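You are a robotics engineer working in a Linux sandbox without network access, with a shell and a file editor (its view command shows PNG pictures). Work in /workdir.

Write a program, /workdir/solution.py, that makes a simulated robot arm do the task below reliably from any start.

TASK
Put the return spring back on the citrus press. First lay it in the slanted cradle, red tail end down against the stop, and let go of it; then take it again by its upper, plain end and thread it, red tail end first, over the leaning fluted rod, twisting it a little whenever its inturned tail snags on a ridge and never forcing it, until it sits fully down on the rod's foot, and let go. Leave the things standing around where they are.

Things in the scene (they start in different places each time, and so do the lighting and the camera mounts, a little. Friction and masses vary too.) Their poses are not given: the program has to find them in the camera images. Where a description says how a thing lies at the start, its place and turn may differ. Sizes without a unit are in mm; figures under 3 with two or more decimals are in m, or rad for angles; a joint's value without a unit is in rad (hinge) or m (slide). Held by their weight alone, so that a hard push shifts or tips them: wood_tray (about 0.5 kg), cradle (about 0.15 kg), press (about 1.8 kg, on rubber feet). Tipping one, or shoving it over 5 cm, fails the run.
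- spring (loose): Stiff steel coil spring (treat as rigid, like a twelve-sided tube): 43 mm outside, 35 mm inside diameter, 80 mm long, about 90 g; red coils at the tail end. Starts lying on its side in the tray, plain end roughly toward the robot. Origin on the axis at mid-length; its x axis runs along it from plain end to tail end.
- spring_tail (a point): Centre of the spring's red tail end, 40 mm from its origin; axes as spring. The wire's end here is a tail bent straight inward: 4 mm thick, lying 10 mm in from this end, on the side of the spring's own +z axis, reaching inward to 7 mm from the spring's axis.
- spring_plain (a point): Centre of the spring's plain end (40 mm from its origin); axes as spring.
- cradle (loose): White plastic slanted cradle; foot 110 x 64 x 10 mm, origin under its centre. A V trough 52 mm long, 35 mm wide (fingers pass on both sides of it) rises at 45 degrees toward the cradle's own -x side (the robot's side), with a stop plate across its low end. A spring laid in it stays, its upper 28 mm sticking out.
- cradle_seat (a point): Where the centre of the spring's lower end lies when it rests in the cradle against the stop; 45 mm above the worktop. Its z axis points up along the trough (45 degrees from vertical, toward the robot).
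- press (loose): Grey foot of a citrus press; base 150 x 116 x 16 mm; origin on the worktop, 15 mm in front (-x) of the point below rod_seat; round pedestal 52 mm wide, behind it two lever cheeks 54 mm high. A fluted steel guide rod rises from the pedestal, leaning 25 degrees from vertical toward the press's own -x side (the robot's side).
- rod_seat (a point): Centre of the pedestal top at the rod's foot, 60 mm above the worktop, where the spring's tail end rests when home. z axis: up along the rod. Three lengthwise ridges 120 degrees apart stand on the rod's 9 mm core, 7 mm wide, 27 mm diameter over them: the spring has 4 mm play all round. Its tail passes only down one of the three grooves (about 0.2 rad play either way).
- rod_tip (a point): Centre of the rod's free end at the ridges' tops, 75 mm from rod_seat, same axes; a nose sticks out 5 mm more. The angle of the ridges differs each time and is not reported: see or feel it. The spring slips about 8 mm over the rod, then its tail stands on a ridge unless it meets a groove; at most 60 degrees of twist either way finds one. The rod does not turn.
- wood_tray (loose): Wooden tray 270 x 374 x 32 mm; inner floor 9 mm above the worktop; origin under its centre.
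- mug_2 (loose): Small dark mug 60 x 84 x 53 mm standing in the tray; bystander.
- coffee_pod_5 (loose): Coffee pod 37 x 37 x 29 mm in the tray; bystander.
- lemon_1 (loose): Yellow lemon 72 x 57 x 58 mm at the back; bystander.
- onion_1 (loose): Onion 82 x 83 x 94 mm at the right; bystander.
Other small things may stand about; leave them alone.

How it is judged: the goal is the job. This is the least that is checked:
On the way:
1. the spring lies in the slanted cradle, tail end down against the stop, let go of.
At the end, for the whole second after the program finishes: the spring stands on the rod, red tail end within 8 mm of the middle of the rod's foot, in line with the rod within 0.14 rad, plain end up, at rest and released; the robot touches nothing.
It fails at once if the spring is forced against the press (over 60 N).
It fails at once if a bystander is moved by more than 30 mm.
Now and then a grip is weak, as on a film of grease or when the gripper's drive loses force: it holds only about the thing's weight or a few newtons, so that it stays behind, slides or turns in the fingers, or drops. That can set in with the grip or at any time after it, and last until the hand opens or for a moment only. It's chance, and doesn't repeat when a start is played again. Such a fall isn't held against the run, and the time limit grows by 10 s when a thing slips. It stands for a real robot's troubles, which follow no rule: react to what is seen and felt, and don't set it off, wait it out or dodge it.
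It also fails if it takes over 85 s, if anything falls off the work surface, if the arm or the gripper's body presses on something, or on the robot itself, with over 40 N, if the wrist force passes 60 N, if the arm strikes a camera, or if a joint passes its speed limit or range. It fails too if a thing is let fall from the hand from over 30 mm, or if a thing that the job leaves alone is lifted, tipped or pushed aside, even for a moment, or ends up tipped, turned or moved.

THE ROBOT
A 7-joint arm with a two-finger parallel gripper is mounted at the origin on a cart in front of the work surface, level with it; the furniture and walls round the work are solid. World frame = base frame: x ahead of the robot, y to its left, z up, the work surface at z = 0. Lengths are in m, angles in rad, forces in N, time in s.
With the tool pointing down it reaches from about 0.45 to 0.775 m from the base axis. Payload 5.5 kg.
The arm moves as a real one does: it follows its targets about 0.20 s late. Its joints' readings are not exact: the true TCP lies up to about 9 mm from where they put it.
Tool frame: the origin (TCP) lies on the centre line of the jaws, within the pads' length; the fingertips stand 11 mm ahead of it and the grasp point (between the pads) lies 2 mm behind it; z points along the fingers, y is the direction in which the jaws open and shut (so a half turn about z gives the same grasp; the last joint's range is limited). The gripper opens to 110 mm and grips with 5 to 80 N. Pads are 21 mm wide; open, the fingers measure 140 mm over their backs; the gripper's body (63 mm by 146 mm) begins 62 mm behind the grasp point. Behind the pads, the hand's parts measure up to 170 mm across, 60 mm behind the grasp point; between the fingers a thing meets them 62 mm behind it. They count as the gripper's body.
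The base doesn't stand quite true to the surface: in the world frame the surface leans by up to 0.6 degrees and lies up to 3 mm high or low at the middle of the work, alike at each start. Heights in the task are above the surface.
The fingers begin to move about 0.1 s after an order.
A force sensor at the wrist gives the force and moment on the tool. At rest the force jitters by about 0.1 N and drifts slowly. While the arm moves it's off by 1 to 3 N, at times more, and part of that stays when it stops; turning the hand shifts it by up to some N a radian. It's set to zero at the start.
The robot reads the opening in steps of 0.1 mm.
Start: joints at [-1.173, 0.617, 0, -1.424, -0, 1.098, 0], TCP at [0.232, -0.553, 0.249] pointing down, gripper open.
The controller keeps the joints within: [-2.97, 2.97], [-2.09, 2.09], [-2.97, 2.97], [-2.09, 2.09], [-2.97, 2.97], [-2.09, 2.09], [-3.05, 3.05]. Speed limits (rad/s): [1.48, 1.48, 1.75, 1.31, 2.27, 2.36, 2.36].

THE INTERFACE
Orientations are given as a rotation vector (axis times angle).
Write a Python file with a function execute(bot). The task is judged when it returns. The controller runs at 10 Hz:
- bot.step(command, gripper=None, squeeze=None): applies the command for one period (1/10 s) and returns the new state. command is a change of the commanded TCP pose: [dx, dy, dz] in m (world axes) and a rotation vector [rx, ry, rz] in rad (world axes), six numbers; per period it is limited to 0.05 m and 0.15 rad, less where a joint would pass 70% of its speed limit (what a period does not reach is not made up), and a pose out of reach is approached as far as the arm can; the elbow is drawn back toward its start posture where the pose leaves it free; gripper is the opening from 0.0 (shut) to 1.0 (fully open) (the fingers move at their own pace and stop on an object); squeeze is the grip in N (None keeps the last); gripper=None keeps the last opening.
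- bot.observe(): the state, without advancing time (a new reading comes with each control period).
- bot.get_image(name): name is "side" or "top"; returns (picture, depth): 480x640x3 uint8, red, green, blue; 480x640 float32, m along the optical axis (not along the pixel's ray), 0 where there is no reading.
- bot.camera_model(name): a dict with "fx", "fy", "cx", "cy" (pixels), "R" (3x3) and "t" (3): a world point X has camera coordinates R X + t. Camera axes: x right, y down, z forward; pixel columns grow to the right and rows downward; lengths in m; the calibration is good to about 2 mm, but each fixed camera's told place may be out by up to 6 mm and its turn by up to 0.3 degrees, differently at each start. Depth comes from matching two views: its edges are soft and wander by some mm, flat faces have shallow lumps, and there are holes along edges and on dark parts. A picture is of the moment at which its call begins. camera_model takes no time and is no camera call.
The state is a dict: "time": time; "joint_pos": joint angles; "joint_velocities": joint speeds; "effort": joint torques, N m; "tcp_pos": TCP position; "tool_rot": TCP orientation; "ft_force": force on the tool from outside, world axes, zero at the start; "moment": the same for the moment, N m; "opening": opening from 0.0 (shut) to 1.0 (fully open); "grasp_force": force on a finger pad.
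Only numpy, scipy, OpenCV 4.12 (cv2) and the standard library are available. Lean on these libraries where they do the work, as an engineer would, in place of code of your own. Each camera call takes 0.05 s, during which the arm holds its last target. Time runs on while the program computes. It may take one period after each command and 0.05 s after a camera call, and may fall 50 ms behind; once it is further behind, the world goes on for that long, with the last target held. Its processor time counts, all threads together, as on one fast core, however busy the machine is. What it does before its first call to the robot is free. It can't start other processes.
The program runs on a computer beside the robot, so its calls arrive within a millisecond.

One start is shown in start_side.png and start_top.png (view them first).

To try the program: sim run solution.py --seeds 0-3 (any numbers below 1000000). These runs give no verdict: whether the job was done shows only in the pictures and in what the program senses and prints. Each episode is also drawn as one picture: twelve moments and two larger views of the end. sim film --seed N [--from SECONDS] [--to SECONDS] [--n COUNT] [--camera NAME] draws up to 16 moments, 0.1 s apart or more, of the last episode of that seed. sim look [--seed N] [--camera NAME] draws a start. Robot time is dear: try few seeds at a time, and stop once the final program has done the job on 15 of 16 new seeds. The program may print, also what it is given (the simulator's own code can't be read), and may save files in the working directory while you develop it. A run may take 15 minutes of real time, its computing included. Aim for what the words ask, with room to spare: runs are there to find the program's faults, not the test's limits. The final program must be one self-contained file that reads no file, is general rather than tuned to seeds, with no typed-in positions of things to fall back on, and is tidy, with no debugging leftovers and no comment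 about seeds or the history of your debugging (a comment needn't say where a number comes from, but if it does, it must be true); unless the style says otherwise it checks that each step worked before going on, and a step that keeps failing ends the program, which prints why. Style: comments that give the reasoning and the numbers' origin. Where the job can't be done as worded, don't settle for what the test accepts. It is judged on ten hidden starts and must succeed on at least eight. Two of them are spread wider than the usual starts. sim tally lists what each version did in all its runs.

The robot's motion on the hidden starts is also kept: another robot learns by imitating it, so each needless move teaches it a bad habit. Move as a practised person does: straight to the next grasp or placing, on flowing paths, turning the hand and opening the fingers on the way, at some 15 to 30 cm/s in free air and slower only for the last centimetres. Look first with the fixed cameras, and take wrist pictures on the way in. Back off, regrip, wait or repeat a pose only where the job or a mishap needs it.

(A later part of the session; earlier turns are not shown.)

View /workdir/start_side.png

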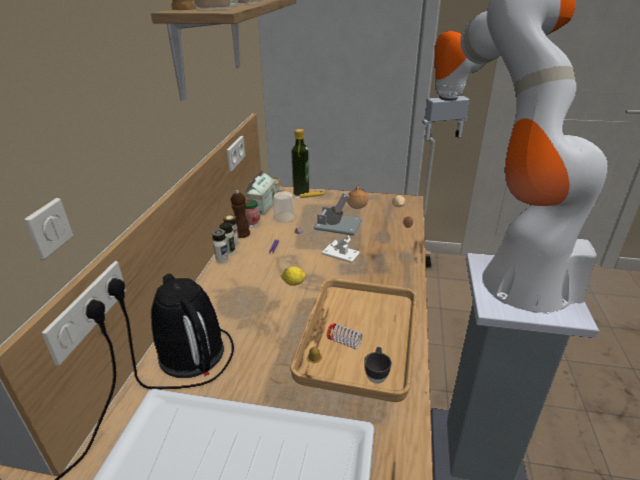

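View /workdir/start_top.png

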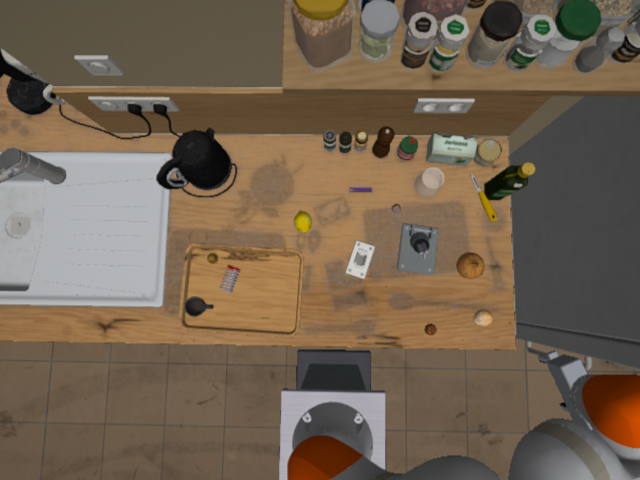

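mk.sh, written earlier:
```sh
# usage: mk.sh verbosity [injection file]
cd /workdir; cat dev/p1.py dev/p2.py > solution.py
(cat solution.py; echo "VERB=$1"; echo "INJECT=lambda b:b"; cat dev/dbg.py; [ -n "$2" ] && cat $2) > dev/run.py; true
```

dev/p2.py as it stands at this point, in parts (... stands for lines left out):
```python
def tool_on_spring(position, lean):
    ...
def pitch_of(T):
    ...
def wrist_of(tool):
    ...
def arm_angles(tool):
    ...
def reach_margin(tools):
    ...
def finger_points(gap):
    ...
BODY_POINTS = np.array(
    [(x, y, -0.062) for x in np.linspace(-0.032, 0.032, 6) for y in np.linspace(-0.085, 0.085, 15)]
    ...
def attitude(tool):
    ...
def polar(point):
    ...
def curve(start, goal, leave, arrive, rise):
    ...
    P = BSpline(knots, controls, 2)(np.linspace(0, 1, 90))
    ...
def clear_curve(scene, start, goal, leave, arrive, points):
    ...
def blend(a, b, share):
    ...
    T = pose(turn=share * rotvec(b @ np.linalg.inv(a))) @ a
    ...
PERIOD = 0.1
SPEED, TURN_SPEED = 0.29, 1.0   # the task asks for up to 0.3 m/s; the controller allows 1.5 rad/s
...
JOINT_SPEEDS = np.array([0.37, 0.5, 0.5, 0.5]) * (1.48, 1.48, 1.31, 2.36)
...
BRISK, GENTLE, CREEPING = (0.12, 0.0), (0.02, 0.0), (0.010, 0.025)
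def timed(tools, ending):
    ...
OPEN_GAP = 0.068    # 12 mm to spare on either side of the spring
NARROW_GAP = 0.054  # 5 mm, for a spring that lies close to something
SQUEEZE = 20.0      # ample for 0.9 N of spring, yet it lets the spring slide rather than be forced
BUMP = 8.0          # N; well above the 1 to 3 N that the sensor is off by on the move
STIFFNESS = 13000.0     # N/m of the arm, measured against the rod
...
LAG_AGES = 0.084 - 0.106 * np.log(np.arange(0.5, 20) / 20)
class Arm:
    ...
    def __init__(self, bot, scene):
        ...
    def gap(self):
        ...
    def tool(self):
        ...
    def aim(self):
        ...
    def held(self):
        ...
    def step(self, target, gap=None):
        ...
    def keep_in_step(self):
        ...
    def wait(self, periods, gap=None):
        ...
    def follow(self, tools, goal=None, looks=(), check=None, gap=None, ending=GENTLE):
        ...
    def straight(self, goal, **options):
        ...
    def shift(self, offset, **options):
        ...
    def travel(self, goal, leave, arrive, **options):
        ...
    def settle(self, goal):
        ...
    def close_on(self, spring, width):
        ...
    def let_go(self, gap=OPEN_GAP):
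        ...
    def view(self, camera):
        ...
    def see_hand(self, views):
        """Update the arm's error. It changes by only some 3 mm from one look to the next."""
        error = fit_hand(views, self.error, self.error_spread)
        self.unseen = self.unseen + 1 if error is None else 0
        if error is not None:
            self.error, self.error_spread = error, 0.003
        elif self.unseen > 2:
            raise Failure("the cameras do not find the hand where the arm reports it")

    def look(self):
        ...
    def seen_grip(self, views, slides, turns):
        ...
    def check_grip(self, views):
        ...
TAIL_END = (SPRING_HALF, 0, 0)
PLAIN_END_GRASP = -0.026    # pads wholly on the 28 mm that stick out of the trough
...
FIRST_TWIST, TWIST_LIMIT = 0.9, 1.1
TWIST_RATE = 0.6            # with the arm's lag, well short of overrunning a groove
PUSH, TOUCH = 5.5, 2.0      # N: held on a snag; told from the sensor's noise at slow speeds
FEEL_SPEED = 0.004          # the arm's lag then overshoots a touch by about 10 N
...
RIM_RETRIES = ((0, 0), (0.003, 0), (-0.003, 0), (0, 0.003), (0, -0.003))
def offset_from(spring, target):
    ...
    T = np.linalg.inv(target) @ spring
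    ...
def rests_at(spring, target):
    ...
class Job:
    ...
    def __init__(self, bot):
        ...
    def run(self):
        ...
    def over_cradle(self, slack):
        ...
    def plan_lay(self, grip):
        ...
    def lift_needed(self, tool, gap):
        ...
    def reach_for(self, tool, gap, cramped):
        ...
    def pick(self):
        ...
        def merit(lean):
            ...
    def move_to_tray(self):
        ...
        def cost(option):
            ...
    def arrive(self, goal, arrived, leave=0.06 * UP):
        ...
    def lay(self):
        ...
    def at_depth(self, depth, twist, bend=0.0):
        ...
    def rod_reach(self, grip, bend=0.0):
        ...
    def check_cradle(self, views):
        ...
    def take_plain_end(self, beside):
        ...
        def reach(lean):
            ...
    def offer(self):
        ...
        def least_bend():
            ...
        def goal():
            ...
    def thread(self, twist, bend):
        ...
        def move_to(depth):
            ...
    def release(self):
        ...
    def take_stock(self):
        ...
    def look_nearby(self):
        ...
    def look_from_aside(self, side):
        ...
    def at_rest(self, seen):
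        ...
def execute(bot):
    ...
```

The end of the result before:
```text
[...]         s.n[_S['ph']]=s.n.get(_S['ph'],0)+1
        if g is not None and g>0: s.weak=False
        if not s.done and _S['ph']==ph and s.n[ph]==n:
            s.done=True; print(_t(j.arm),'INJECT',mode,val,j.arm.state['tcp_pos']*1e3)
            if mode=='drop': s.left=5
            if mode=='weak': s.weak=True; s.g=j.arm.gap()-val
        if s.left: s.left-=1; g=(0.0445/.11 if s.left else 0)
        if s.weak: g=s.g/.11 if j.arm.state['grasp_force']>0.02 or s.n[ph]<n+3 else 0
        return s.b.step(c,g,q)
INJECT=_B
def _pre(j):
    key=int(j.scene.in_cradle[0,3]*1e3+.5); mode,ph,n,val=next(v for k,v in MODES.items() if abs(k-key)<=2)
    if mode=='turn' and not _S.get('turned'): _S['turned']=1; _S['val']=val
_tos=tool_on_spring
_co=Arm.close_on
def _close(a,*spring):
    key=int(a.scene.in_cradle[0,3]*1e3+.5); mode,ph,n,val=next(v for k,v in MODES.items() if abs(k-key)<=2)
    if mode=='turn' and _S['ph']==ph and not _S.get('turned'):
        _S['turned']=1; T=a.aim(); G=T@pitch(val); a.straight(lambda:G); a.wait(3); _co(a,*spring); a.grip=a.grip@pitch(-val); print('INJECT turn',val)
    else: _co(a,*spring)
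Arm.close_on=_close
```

```bash
cd /workdir && sed -i 's/It changes by only some 3 mm from one look to the next/It changes by only a few mm from one look to the next/' dev/p2.py && cat dev/inj.py > dev/i.py; echo "MODES={454:('weak','thread',2,-0.00012),486:('drop','lay',16,0),665:('turn','take_plain_end',0,0.35)}" >> dev/i.py; sh dev/mk.sh 0 dev/i.py; sim run dev/run.py --seeds 12-14
```

```text
seed 12: ran (23.63 s, 0.33 s of it while the program computed)
  peaks (forces smoothed over 0.04 s; joint_speed as a share of its limit): {'wrist_N': 17.01, 'joint_speed': 0.5}
  printed:
    cradle [453.5 -83. ] rod [ 602.9 -177. ]
    12.93 INJECT weak -0.00012 [ 557.2 -200.9  181.1]
    18.53 RESYNC [0.1 0.7 1. ] 0.001
    18.63 RESYNC [ 0.3 -0.1 -1.1] 0.000
    rod [-1.8  2.3 -0.5] 0.05 match 0.85
    The spring is on the rod's foot.
    pick@0.6 lay@5.5 take_plain_end@8.6 offer@10.1 thread@12.8 release@21.2
    peaks {'pick': 3.4, 'lay': 4.0, 'take_plain_end': 4.0, 'offer': 3.1, 'thread': 18.2, 'release': 2.7} cradle (array([-0.1, -0. ,  1. ]), 0.81)
    touch first 10.8 last 72.7 twist end 0.09 latmax 16.6 aside 4.9 minmatch 0.74 maxd 12.4
    /workdir/data/r45_8.pkl
seed 13: ran (44.86 s, 1.71 s of it while the program computed)
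  peaks (forces smoothed over 0.04 s; joint_speed as a share of its limit): {'wrist_N': 18.55, 'joint_speed': 0.53}
  printed:
    cradle [ 485.7 -305.3] rod [637.5 -64.3]
     7.31 INJECT drop 0 [577.6  31.  184.5]
    7.9 s: the spring has left the fingers
    nearby None
    search (array([398.6, -22.9,  23.6]), array([-99.4, -10.2,   2.4]), 0.98)
    11.09 move_to_tray
    24.1 s: the spring lay too close to other things, and is back in the tray
    nearby (array([526.1, 296.7,  31. ]), 1.12)
    rod [-0.7  0.8 -4.3] 0.03 match 0.92
    The spring is on the rod's foot.
    pick@0.6 lay@5.8 take_stock@7.9 pick@11.1 take_stock@24.1 pick@25.7 lay@29.1 take_plain_end@33.3 offer@35.3 thread@38.0 release@42.4
    peaks {'pick': 8.4, 'lay': 4.2, 'take_stock': 4.4, 'take_plain_end': 6.0, 'offer': 4.1, 'thread': 19.3, 'release': 3.4} cradle (array([-0.6, -0.1,  1.4]), 0.67)
    touch first 73.1 last 73.1 twist end 0.90 latmax 2.2 aside 0.0 minmatch 0.50 maxd 1.7
    /workdir/data/r48_30.pkl
seed 14: ran (24.72 s, 0.72 s of it while the program computed)
  peaks (forces smoothed over 0.04 s; joint_speed as a share of its limit): {'wrist_N': 10.78, 'joint_speed': 0.51}
  printed:
    cradle [ 664.8 -171.2] rod [462.8  51.1]
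    INJECT turn 0.35
    15.4 s: the spring slid 1 mm and turned 0.33 rad
    rod [-0.5  2.2 -1.8] 0.02 match 0.92
    The spring is on the rod's foot.
    pick@0.8 lay@6.1 take_plain_end@9.9 offer@13.2 thread@17.1 release@22.3
    peaks {'pick': 3.5, 'lay': 3.5, 'take_plain_end': 1.4, 'offer': 3.4, 'thread': 11.5, 'release': 2.5} cradle (array([-0.3, -0. ,  1.1]), 0.76)
    touch first 7.3 last 73.1 twist end 0.22 latmax 1.8 aside 0.0 minmatch 0.81 maxd 1.5
    /workdir/data/r66_17.pkl
seed 12 drawn, picture: /workdir/pics/film_65_12.png
seed 13 drawn, picture: /workdir/pics/film_65_13.png
seed 14 drawn, picture: /workdir/pics/film_65_14.png
3 run
```

```bash
cd /workdir && sh dev/mk.sh 0; md5sum solution.py; sim run solution.py --seeds 100-103
```

```text
f0bc7c4197eb26994d1df28d0f5e2b00  solution.py
seed 100: ran (21.45 s, 0.55 s of it while the program computed)
  peaks (forces smoothed over 0.04 s; joint_speed as a share of its limit): {'wrist_N': 9.34, 'joint_speed': 0.6}
  printed:
    The spring is on the rod's foot.
seed 101: ran (20.36 s, 0.46 s of it while the program computed)
  peaks (forces smoothed over 0.04 s; joint_speed as a share of its limit): {'wrist_N': 13.93, 'joint_speed': 0.55}
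  printed:
    The spring is on the rod's foot.
seed 102: ran (24.77 s, 0.42 s of it while the program computed)
  peaks (forces smoothed over 0.04 s; joint_speed as a share of its limit): {'wrist_N': 14.72, 'joint_speed': 0.58}
  printed:
    The spring is on the rod's foot.
seed 103: ran (20.17 s, 0.47 s of it while the program computed)
  peaks (forces smoothed over 0.04 s; joint_speed as a share of its limit): {'wrist_N': 12.37, 'joint_speed': 0.64}
  printed:
    The spring is on the rod's foot.
seed 100 drawn, picture: /workdir/pics/film_69_100.png
seed 101 drawn, picture: /workdir/pics/film_69_101.png
seed 102 drawn, picture: /workdir/pics/film_69_102.png
seed 103 drawn, picture: /workdir/pics/film_69_103.png
4 run
```

```bash
cd /workdir && sim run solution.py --seeds 104-107
```

View /workdir/pics/film_69_102.png

```text
seed 104: ran (21.17 s, 0.37 s of it while the program computed)
  peaks (forces smoothed over 0.04 s; joint_speed as a share of its limit): {'wrist_N': 13.04, 'joint_speed': 0.5}
  printed:
    The spring is on the rod's foot.
seed 105: ran (20.88 s, 0.38 s of it while the program computed)
  peaks (forces smoothed over 0.04 s; joint_speed as a share of its limit): {'wrist_N': 19.8, 'joint_speed': 0.53}
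  printed:
    The spring is on the rod's foot.
seed 106: ran (20.52 s, 0.37 s of it while the program computed)
  peaks (forces smoothed over 0.04 s; joint_speed as a share of its limit): {'wrist_N': 12.22, 'joint_speed': 0.66}
  printed:
    The spring is on the rod's foot.
seed 107: ran (19.71 s, 0.41 s of it while the program computed)
  peaks (forces smoothed over 0.04 s; joint_speed as a share of its limit): {'wrist_N': 9.16, 'joint_speed': 0.61}
  printed:
    The spring is on the rod's foot.
seed 104 drawn, picture: /workdir/pics/film_73_104.png
seed 105 drawn, picture: /workdir/pics/film_73_105.png
seed 106 drawn, picture: /workdir/pics/film_73_106.png
seed 107 drawn, picture: /workdir/pics/film_73_107.png
4 run
```

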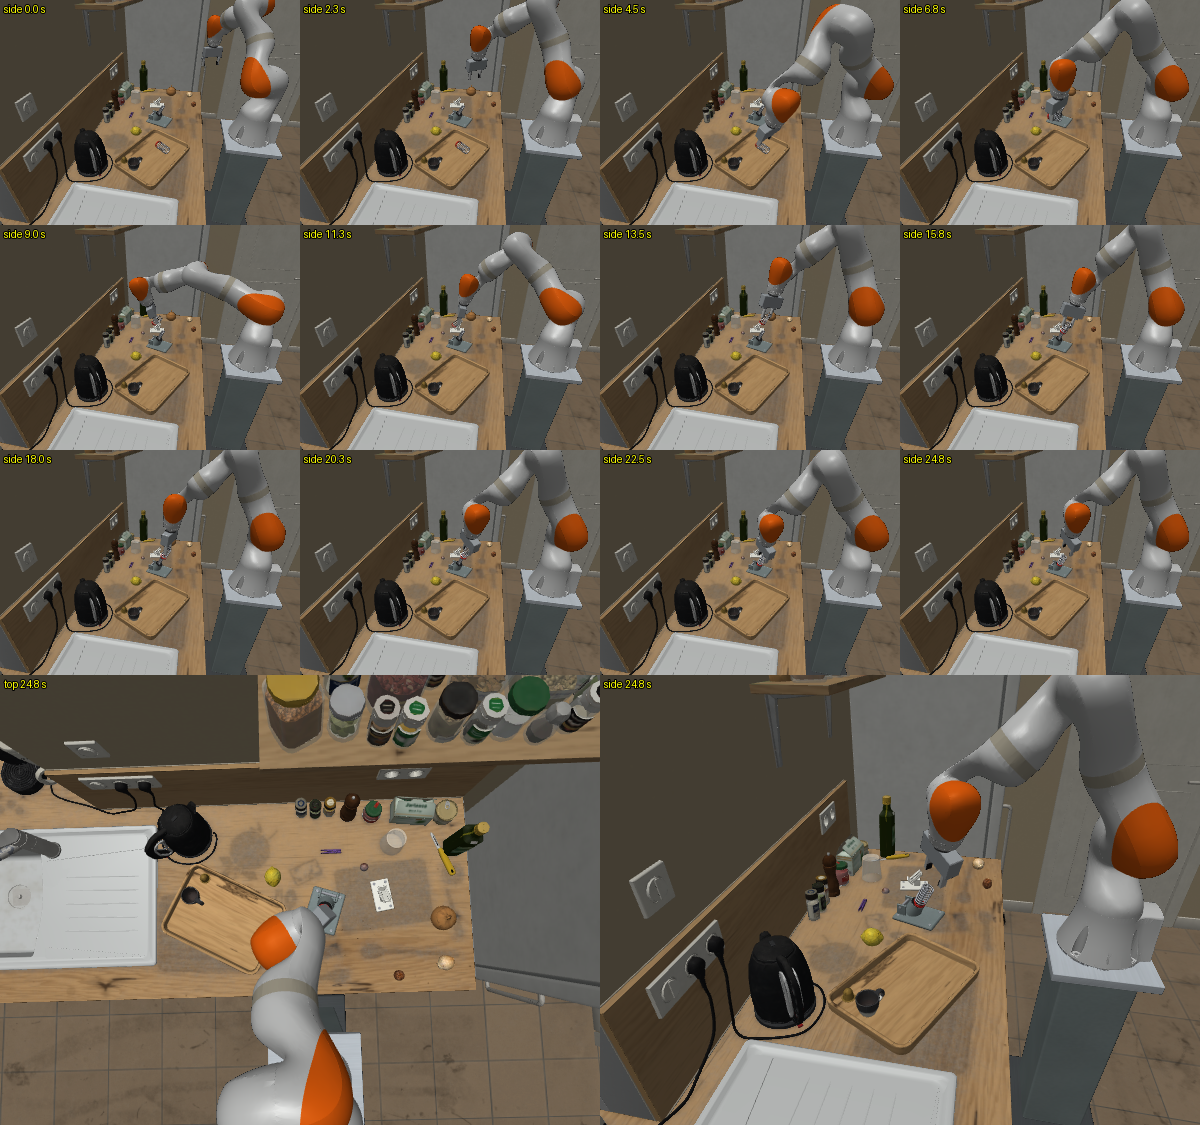

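```bash
cd /workdir && sim run solution.py --seeds 108-111
```

```text
seed 108: ran (21.52 s, 0.37 s of it while the program computed)
  peaks (forces smoothed over 0.04 s; joint_speed as a share of its limit): {'wrist_N': 13.66, 'joint_speed': 0.69}
  printed:
    The spring is on the rod's foot.
seed 109: ran (23.98 s, 0.83 s of it while the program computed)
  peaks (forces smoothed over 0.04 s; joint_speed as a share of its limit): {'wrist_N': 7.59, 'joint_speed': 0.58}
  printed:
    10.9 s: the spring has left the fingers
    The spring is on the rod's foot.
seed 110: ran (20.69 s, 0.49 s of it while the program computed)
  peaks (forces smoothed over 0.04 s; joint_speed as a share of its limit): {'wrist_N': 7.44, 'joint_speed': 0.51}
  printed:
    The spring is on the rod's foot.
seed 111: ran (21.09 s, 0.44 s of it while the program computed)
  peaks (forces smoothed over 0.04 s; joint_speed as a share of its limit): {'wrist_N': 11.57, 'joint_speed': 0.47}
  printed:
    The spring is on the rod's foot.
seed 108 drawn, picture: /workdir/pics/film_77_108.png
seed 109 drawn, picture: /workdir/pics/film_77_109.png
seed 110 drawn, picture: /workdir/pics/film_77_110.png
seed 111 drawn, picture: /workdir/pics/film_77_111.png
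4 run
```

```bash
cd /workdir && sim run solution.py --seeds 112-115; sim film --seed 109 --from 9 --to 16.5 --n 16
```

```text
seed 112: ran (26.89 s, 0.84 s of it while the program computed)
  peaks (forces smoothed over 0.04 s; joint_speed as a share of its limit): {'wrist_N': 10.44, 'joint_speed': 0.5}
  printed:
    11.2 s: the spring has left the fingers
    The spring is on the rod's foot.
seed 113: ran (23.55 s, 0.35 s of it while the program computed)
  peaks (forces smoothed over 0.04 s; joint_speed as a share of its limit): {'wrist_N': 11.37, 'joint_speed': 0.69}
  printed:
    The spring is on the rod's foot.
seed 114: ran (22.12 s, 0.32 s of it while the program computed)
  peaks (forces smoothed over 0.04 s; joint_speed as a share of its limit): {'wrist_N': 13.89, 'joint_speed': 0.55}
  printed:
    The spring is on the rod's foot.
seed 115: ran (24.86 s, 0.41 s of it while the program computed)
  peaks (forces smoothed over 0.04 s; joint_speed as a share of its limit): {'wrist_N': 19.86, 'joint_speed': 0.56}
  printed:
    The spring is on the rod's foot.
seed 112 drawn, picture: /workdir/pics/film_81_112.png
seed 113 drawn, picture: /workdir/pics/film_81_113.png
seed 114 drawn, picture: /workdir/pics/film_81_114.png
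seed 115 drawn, picture: /workdir/pics/film_81_115.png
4 run
picture: /workdir/pics/part_3_109.png
```

View /workdir/pics/part_3_109.png

```bash
cd /workdir && python3 - <<'EOF'
import cv2,glob,numpy as np
T=[]
for s in range(100,116):
    im=cv2.imread(glob.glob(f'pics/film_*_{s}.png')[0])
    c=cv2.resize(im[835:975,850:990],None,fx=2.6,fy=2.6,interpolation=cv2.INTER_CUBIC)
    cv2.putText(c,str(s),(4,20),0,0.7,(0,255,255),2);T.append(c)
cv2.imwrite('pics/ends.png',np.vstack([np.hstack(T[i:i+4]) for i in range(0,16,4)]))
EOF
sim film --seed 112 --from 9 --to 19 --n 16; sim tally | tail -15
```

View /workdir/pics/ends.png

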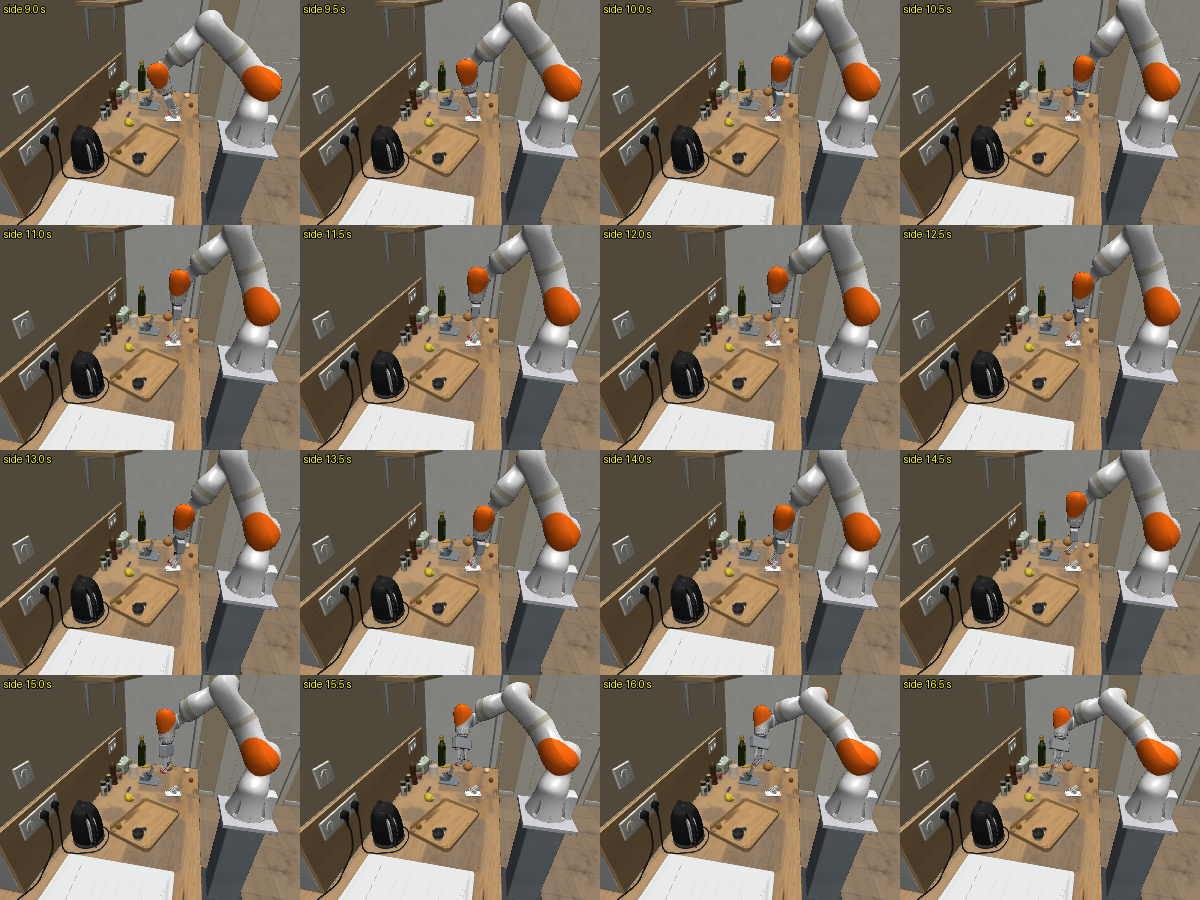

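```text
picture: /workdir/pics/part_4_112.png
versions 1-5: 19 runs
version 6, dev/run.py: 8 runs, on seeds 3-10; peak wrist force 62 N, highest fall 0 mm, largest shift of a thing to be left alone 0 mm
version 7, dev/run.py: 7 runs, on seeds 6-8,11-14; peak wrist force 18 N, highest fall 0 mm, largest shift of a thing to be left alone 0 mm
version 8, dev/run.py: 1 runs, on seeds 8; peak wrist force 13 N, highest fall 0 mm, largest shift of a thing to be left alone 0 mm
version 9, dev/run.py: 4 runs, on seeds 11-14; peak wrist force 58 N, highest fall 93 mm, largest shift of a thing to be left alone 0 mm
version 10, dev/run.py: 4 runs, on seeds 11-14; peak wrist force 74 N, highest fall 82 mm, largest shift of a thing to be left alone 23 mm
version 11, dev/run.py: 3 runs, on seeds 11-13; peak wrist force 44 N, highest fall 73 mm, largest shift of a thing to be left alone 0 mm
version 12, dev/run.py: 4 runs, on seeds 11-14; peak wrist force 13 N, highest fall 83 mm, largest shift of a thing to be left alone 0 mm
version 13, dev/run.py: 6 runs, on seeds 6,8,11-14; peak wrist force 15 N, highest fall 72 mm, largest shift of a thing to be left alone 6 mm
version 14, dev/run.py: 5 runs, on seeds 12-16; peak wrist force 17 N, highest fall 2 mm, largest shift of a thing to be left alone 0 mm
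version 15, dev/run.py: 1 runs, on seeds 15; peak wrist force 18 N, highest fall 1 mm, largest shift of a thing to be left alone 0 mm
version 16, dev/run.py: 3 runs, on seeds 12-14; peak wrist force 19 N, highest fall 106 mm, largest shift of a thing to be left alone 0 mm
version 17, solution.py as it stands: 16 runs, on seeds 100-115; peak wrist force 20 N, highest fall 2 mm, largest shift of a thing to be left alone 0 mm
```

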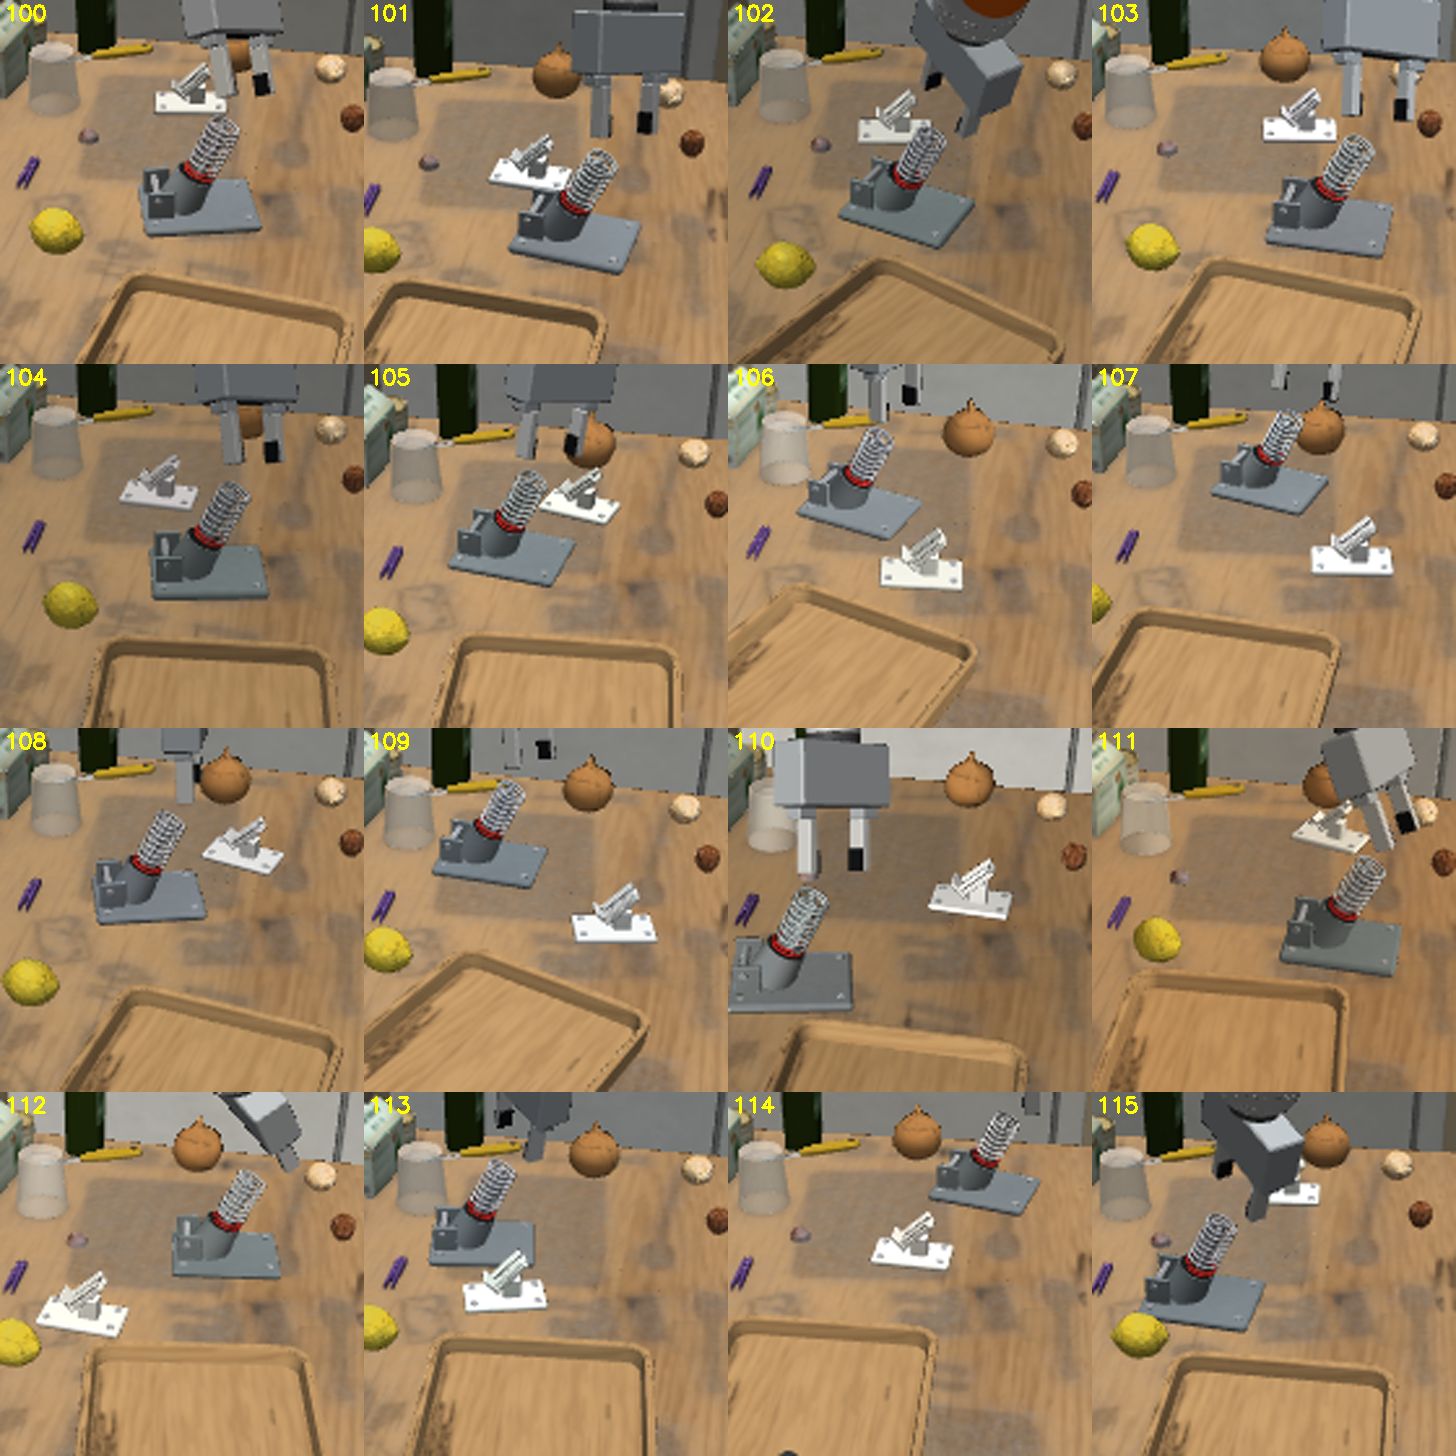

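View /workdir/pics/part_4_112.png

```bash
cd /workdir && md5sum solution.py; sim tally | head -8; grep -n -i -E "seed|debug|open\(|pickle|todo" solution.py
```

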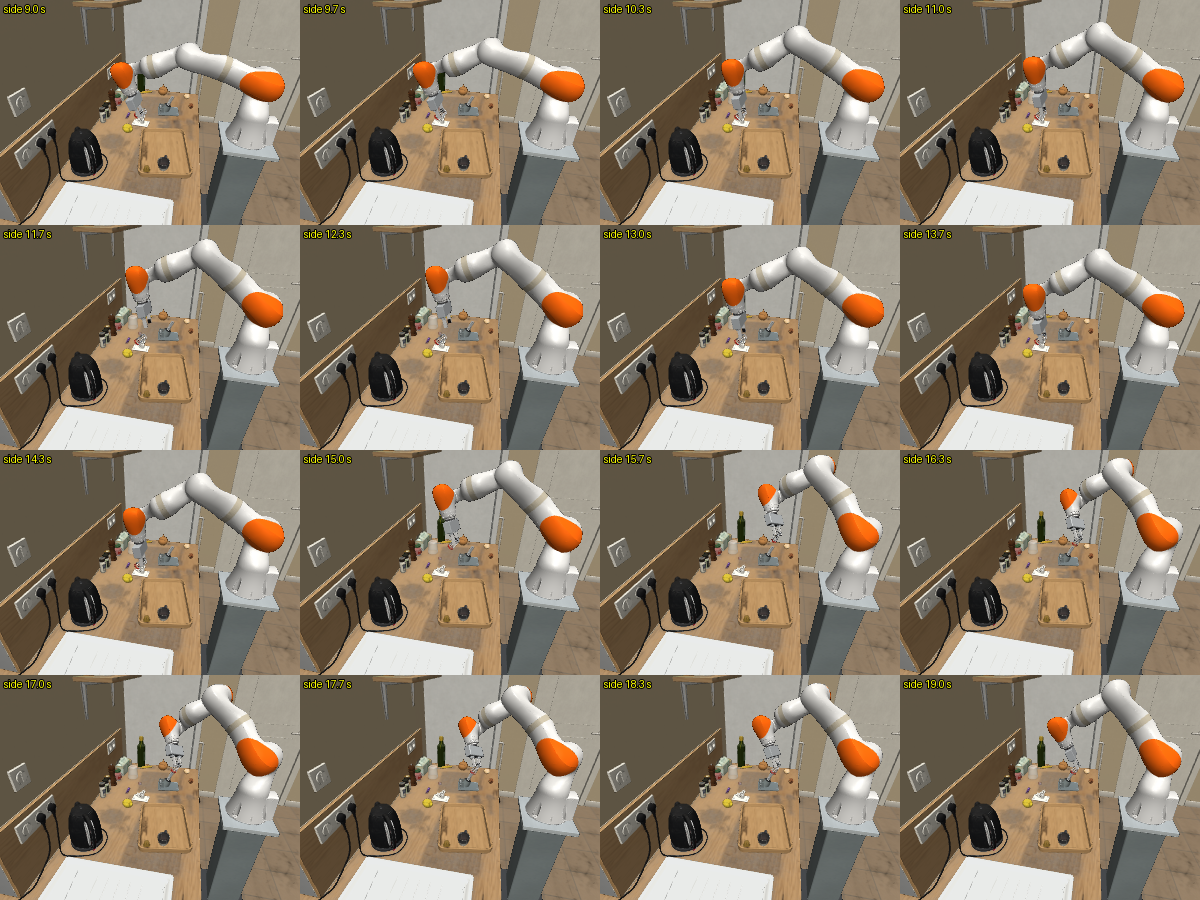

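```text
f0bc7c4197eb26994d1df28d0f5e2b00  solution.py
versions 1-5: 19 runs
version 6, dev/run.py: 8 runs, on seeds 3-10; peak wrist force 62 N, highest fall 0 mm, largest shift of a thing to be left alone 0 mm
version 7, dev/run.py: 7 runs, on seeds 6-8,11-14; peak wrist force 18 N, highest fall 0 mm, largest shift of a thing to be left alone 0 mm
version 8, dev/run.py: 1 runs, on seeds 8; peak wrist force 13 N, highest fall 0 mm, largest shift of a thing to be left alone 0 mm
version 9, dev/run.py: 4 runs, on seeds 11-14; peak wrist force 58 N, highest fall 93 mm, largest shift of a thing to be left alone 0 mm
version 10, dev/run.py: 4 runs, on seeds 11-14; peak wrist force 74 N, highest fall 82 mm, largest shift of a thing to be left alone 23 mm
version 11, dev/run.py: 3 runs, on seeds 11-13; peak wrist force 44 N, highest fall 73 mm, largest shift of a thing to be left alone 0 mm
version 12, dev/run.py: 4 runs, on seeds 11-14; peak wrist force 13 N, highest fall 83 mm, largest shift of a thing to be left alone 0 mm
```

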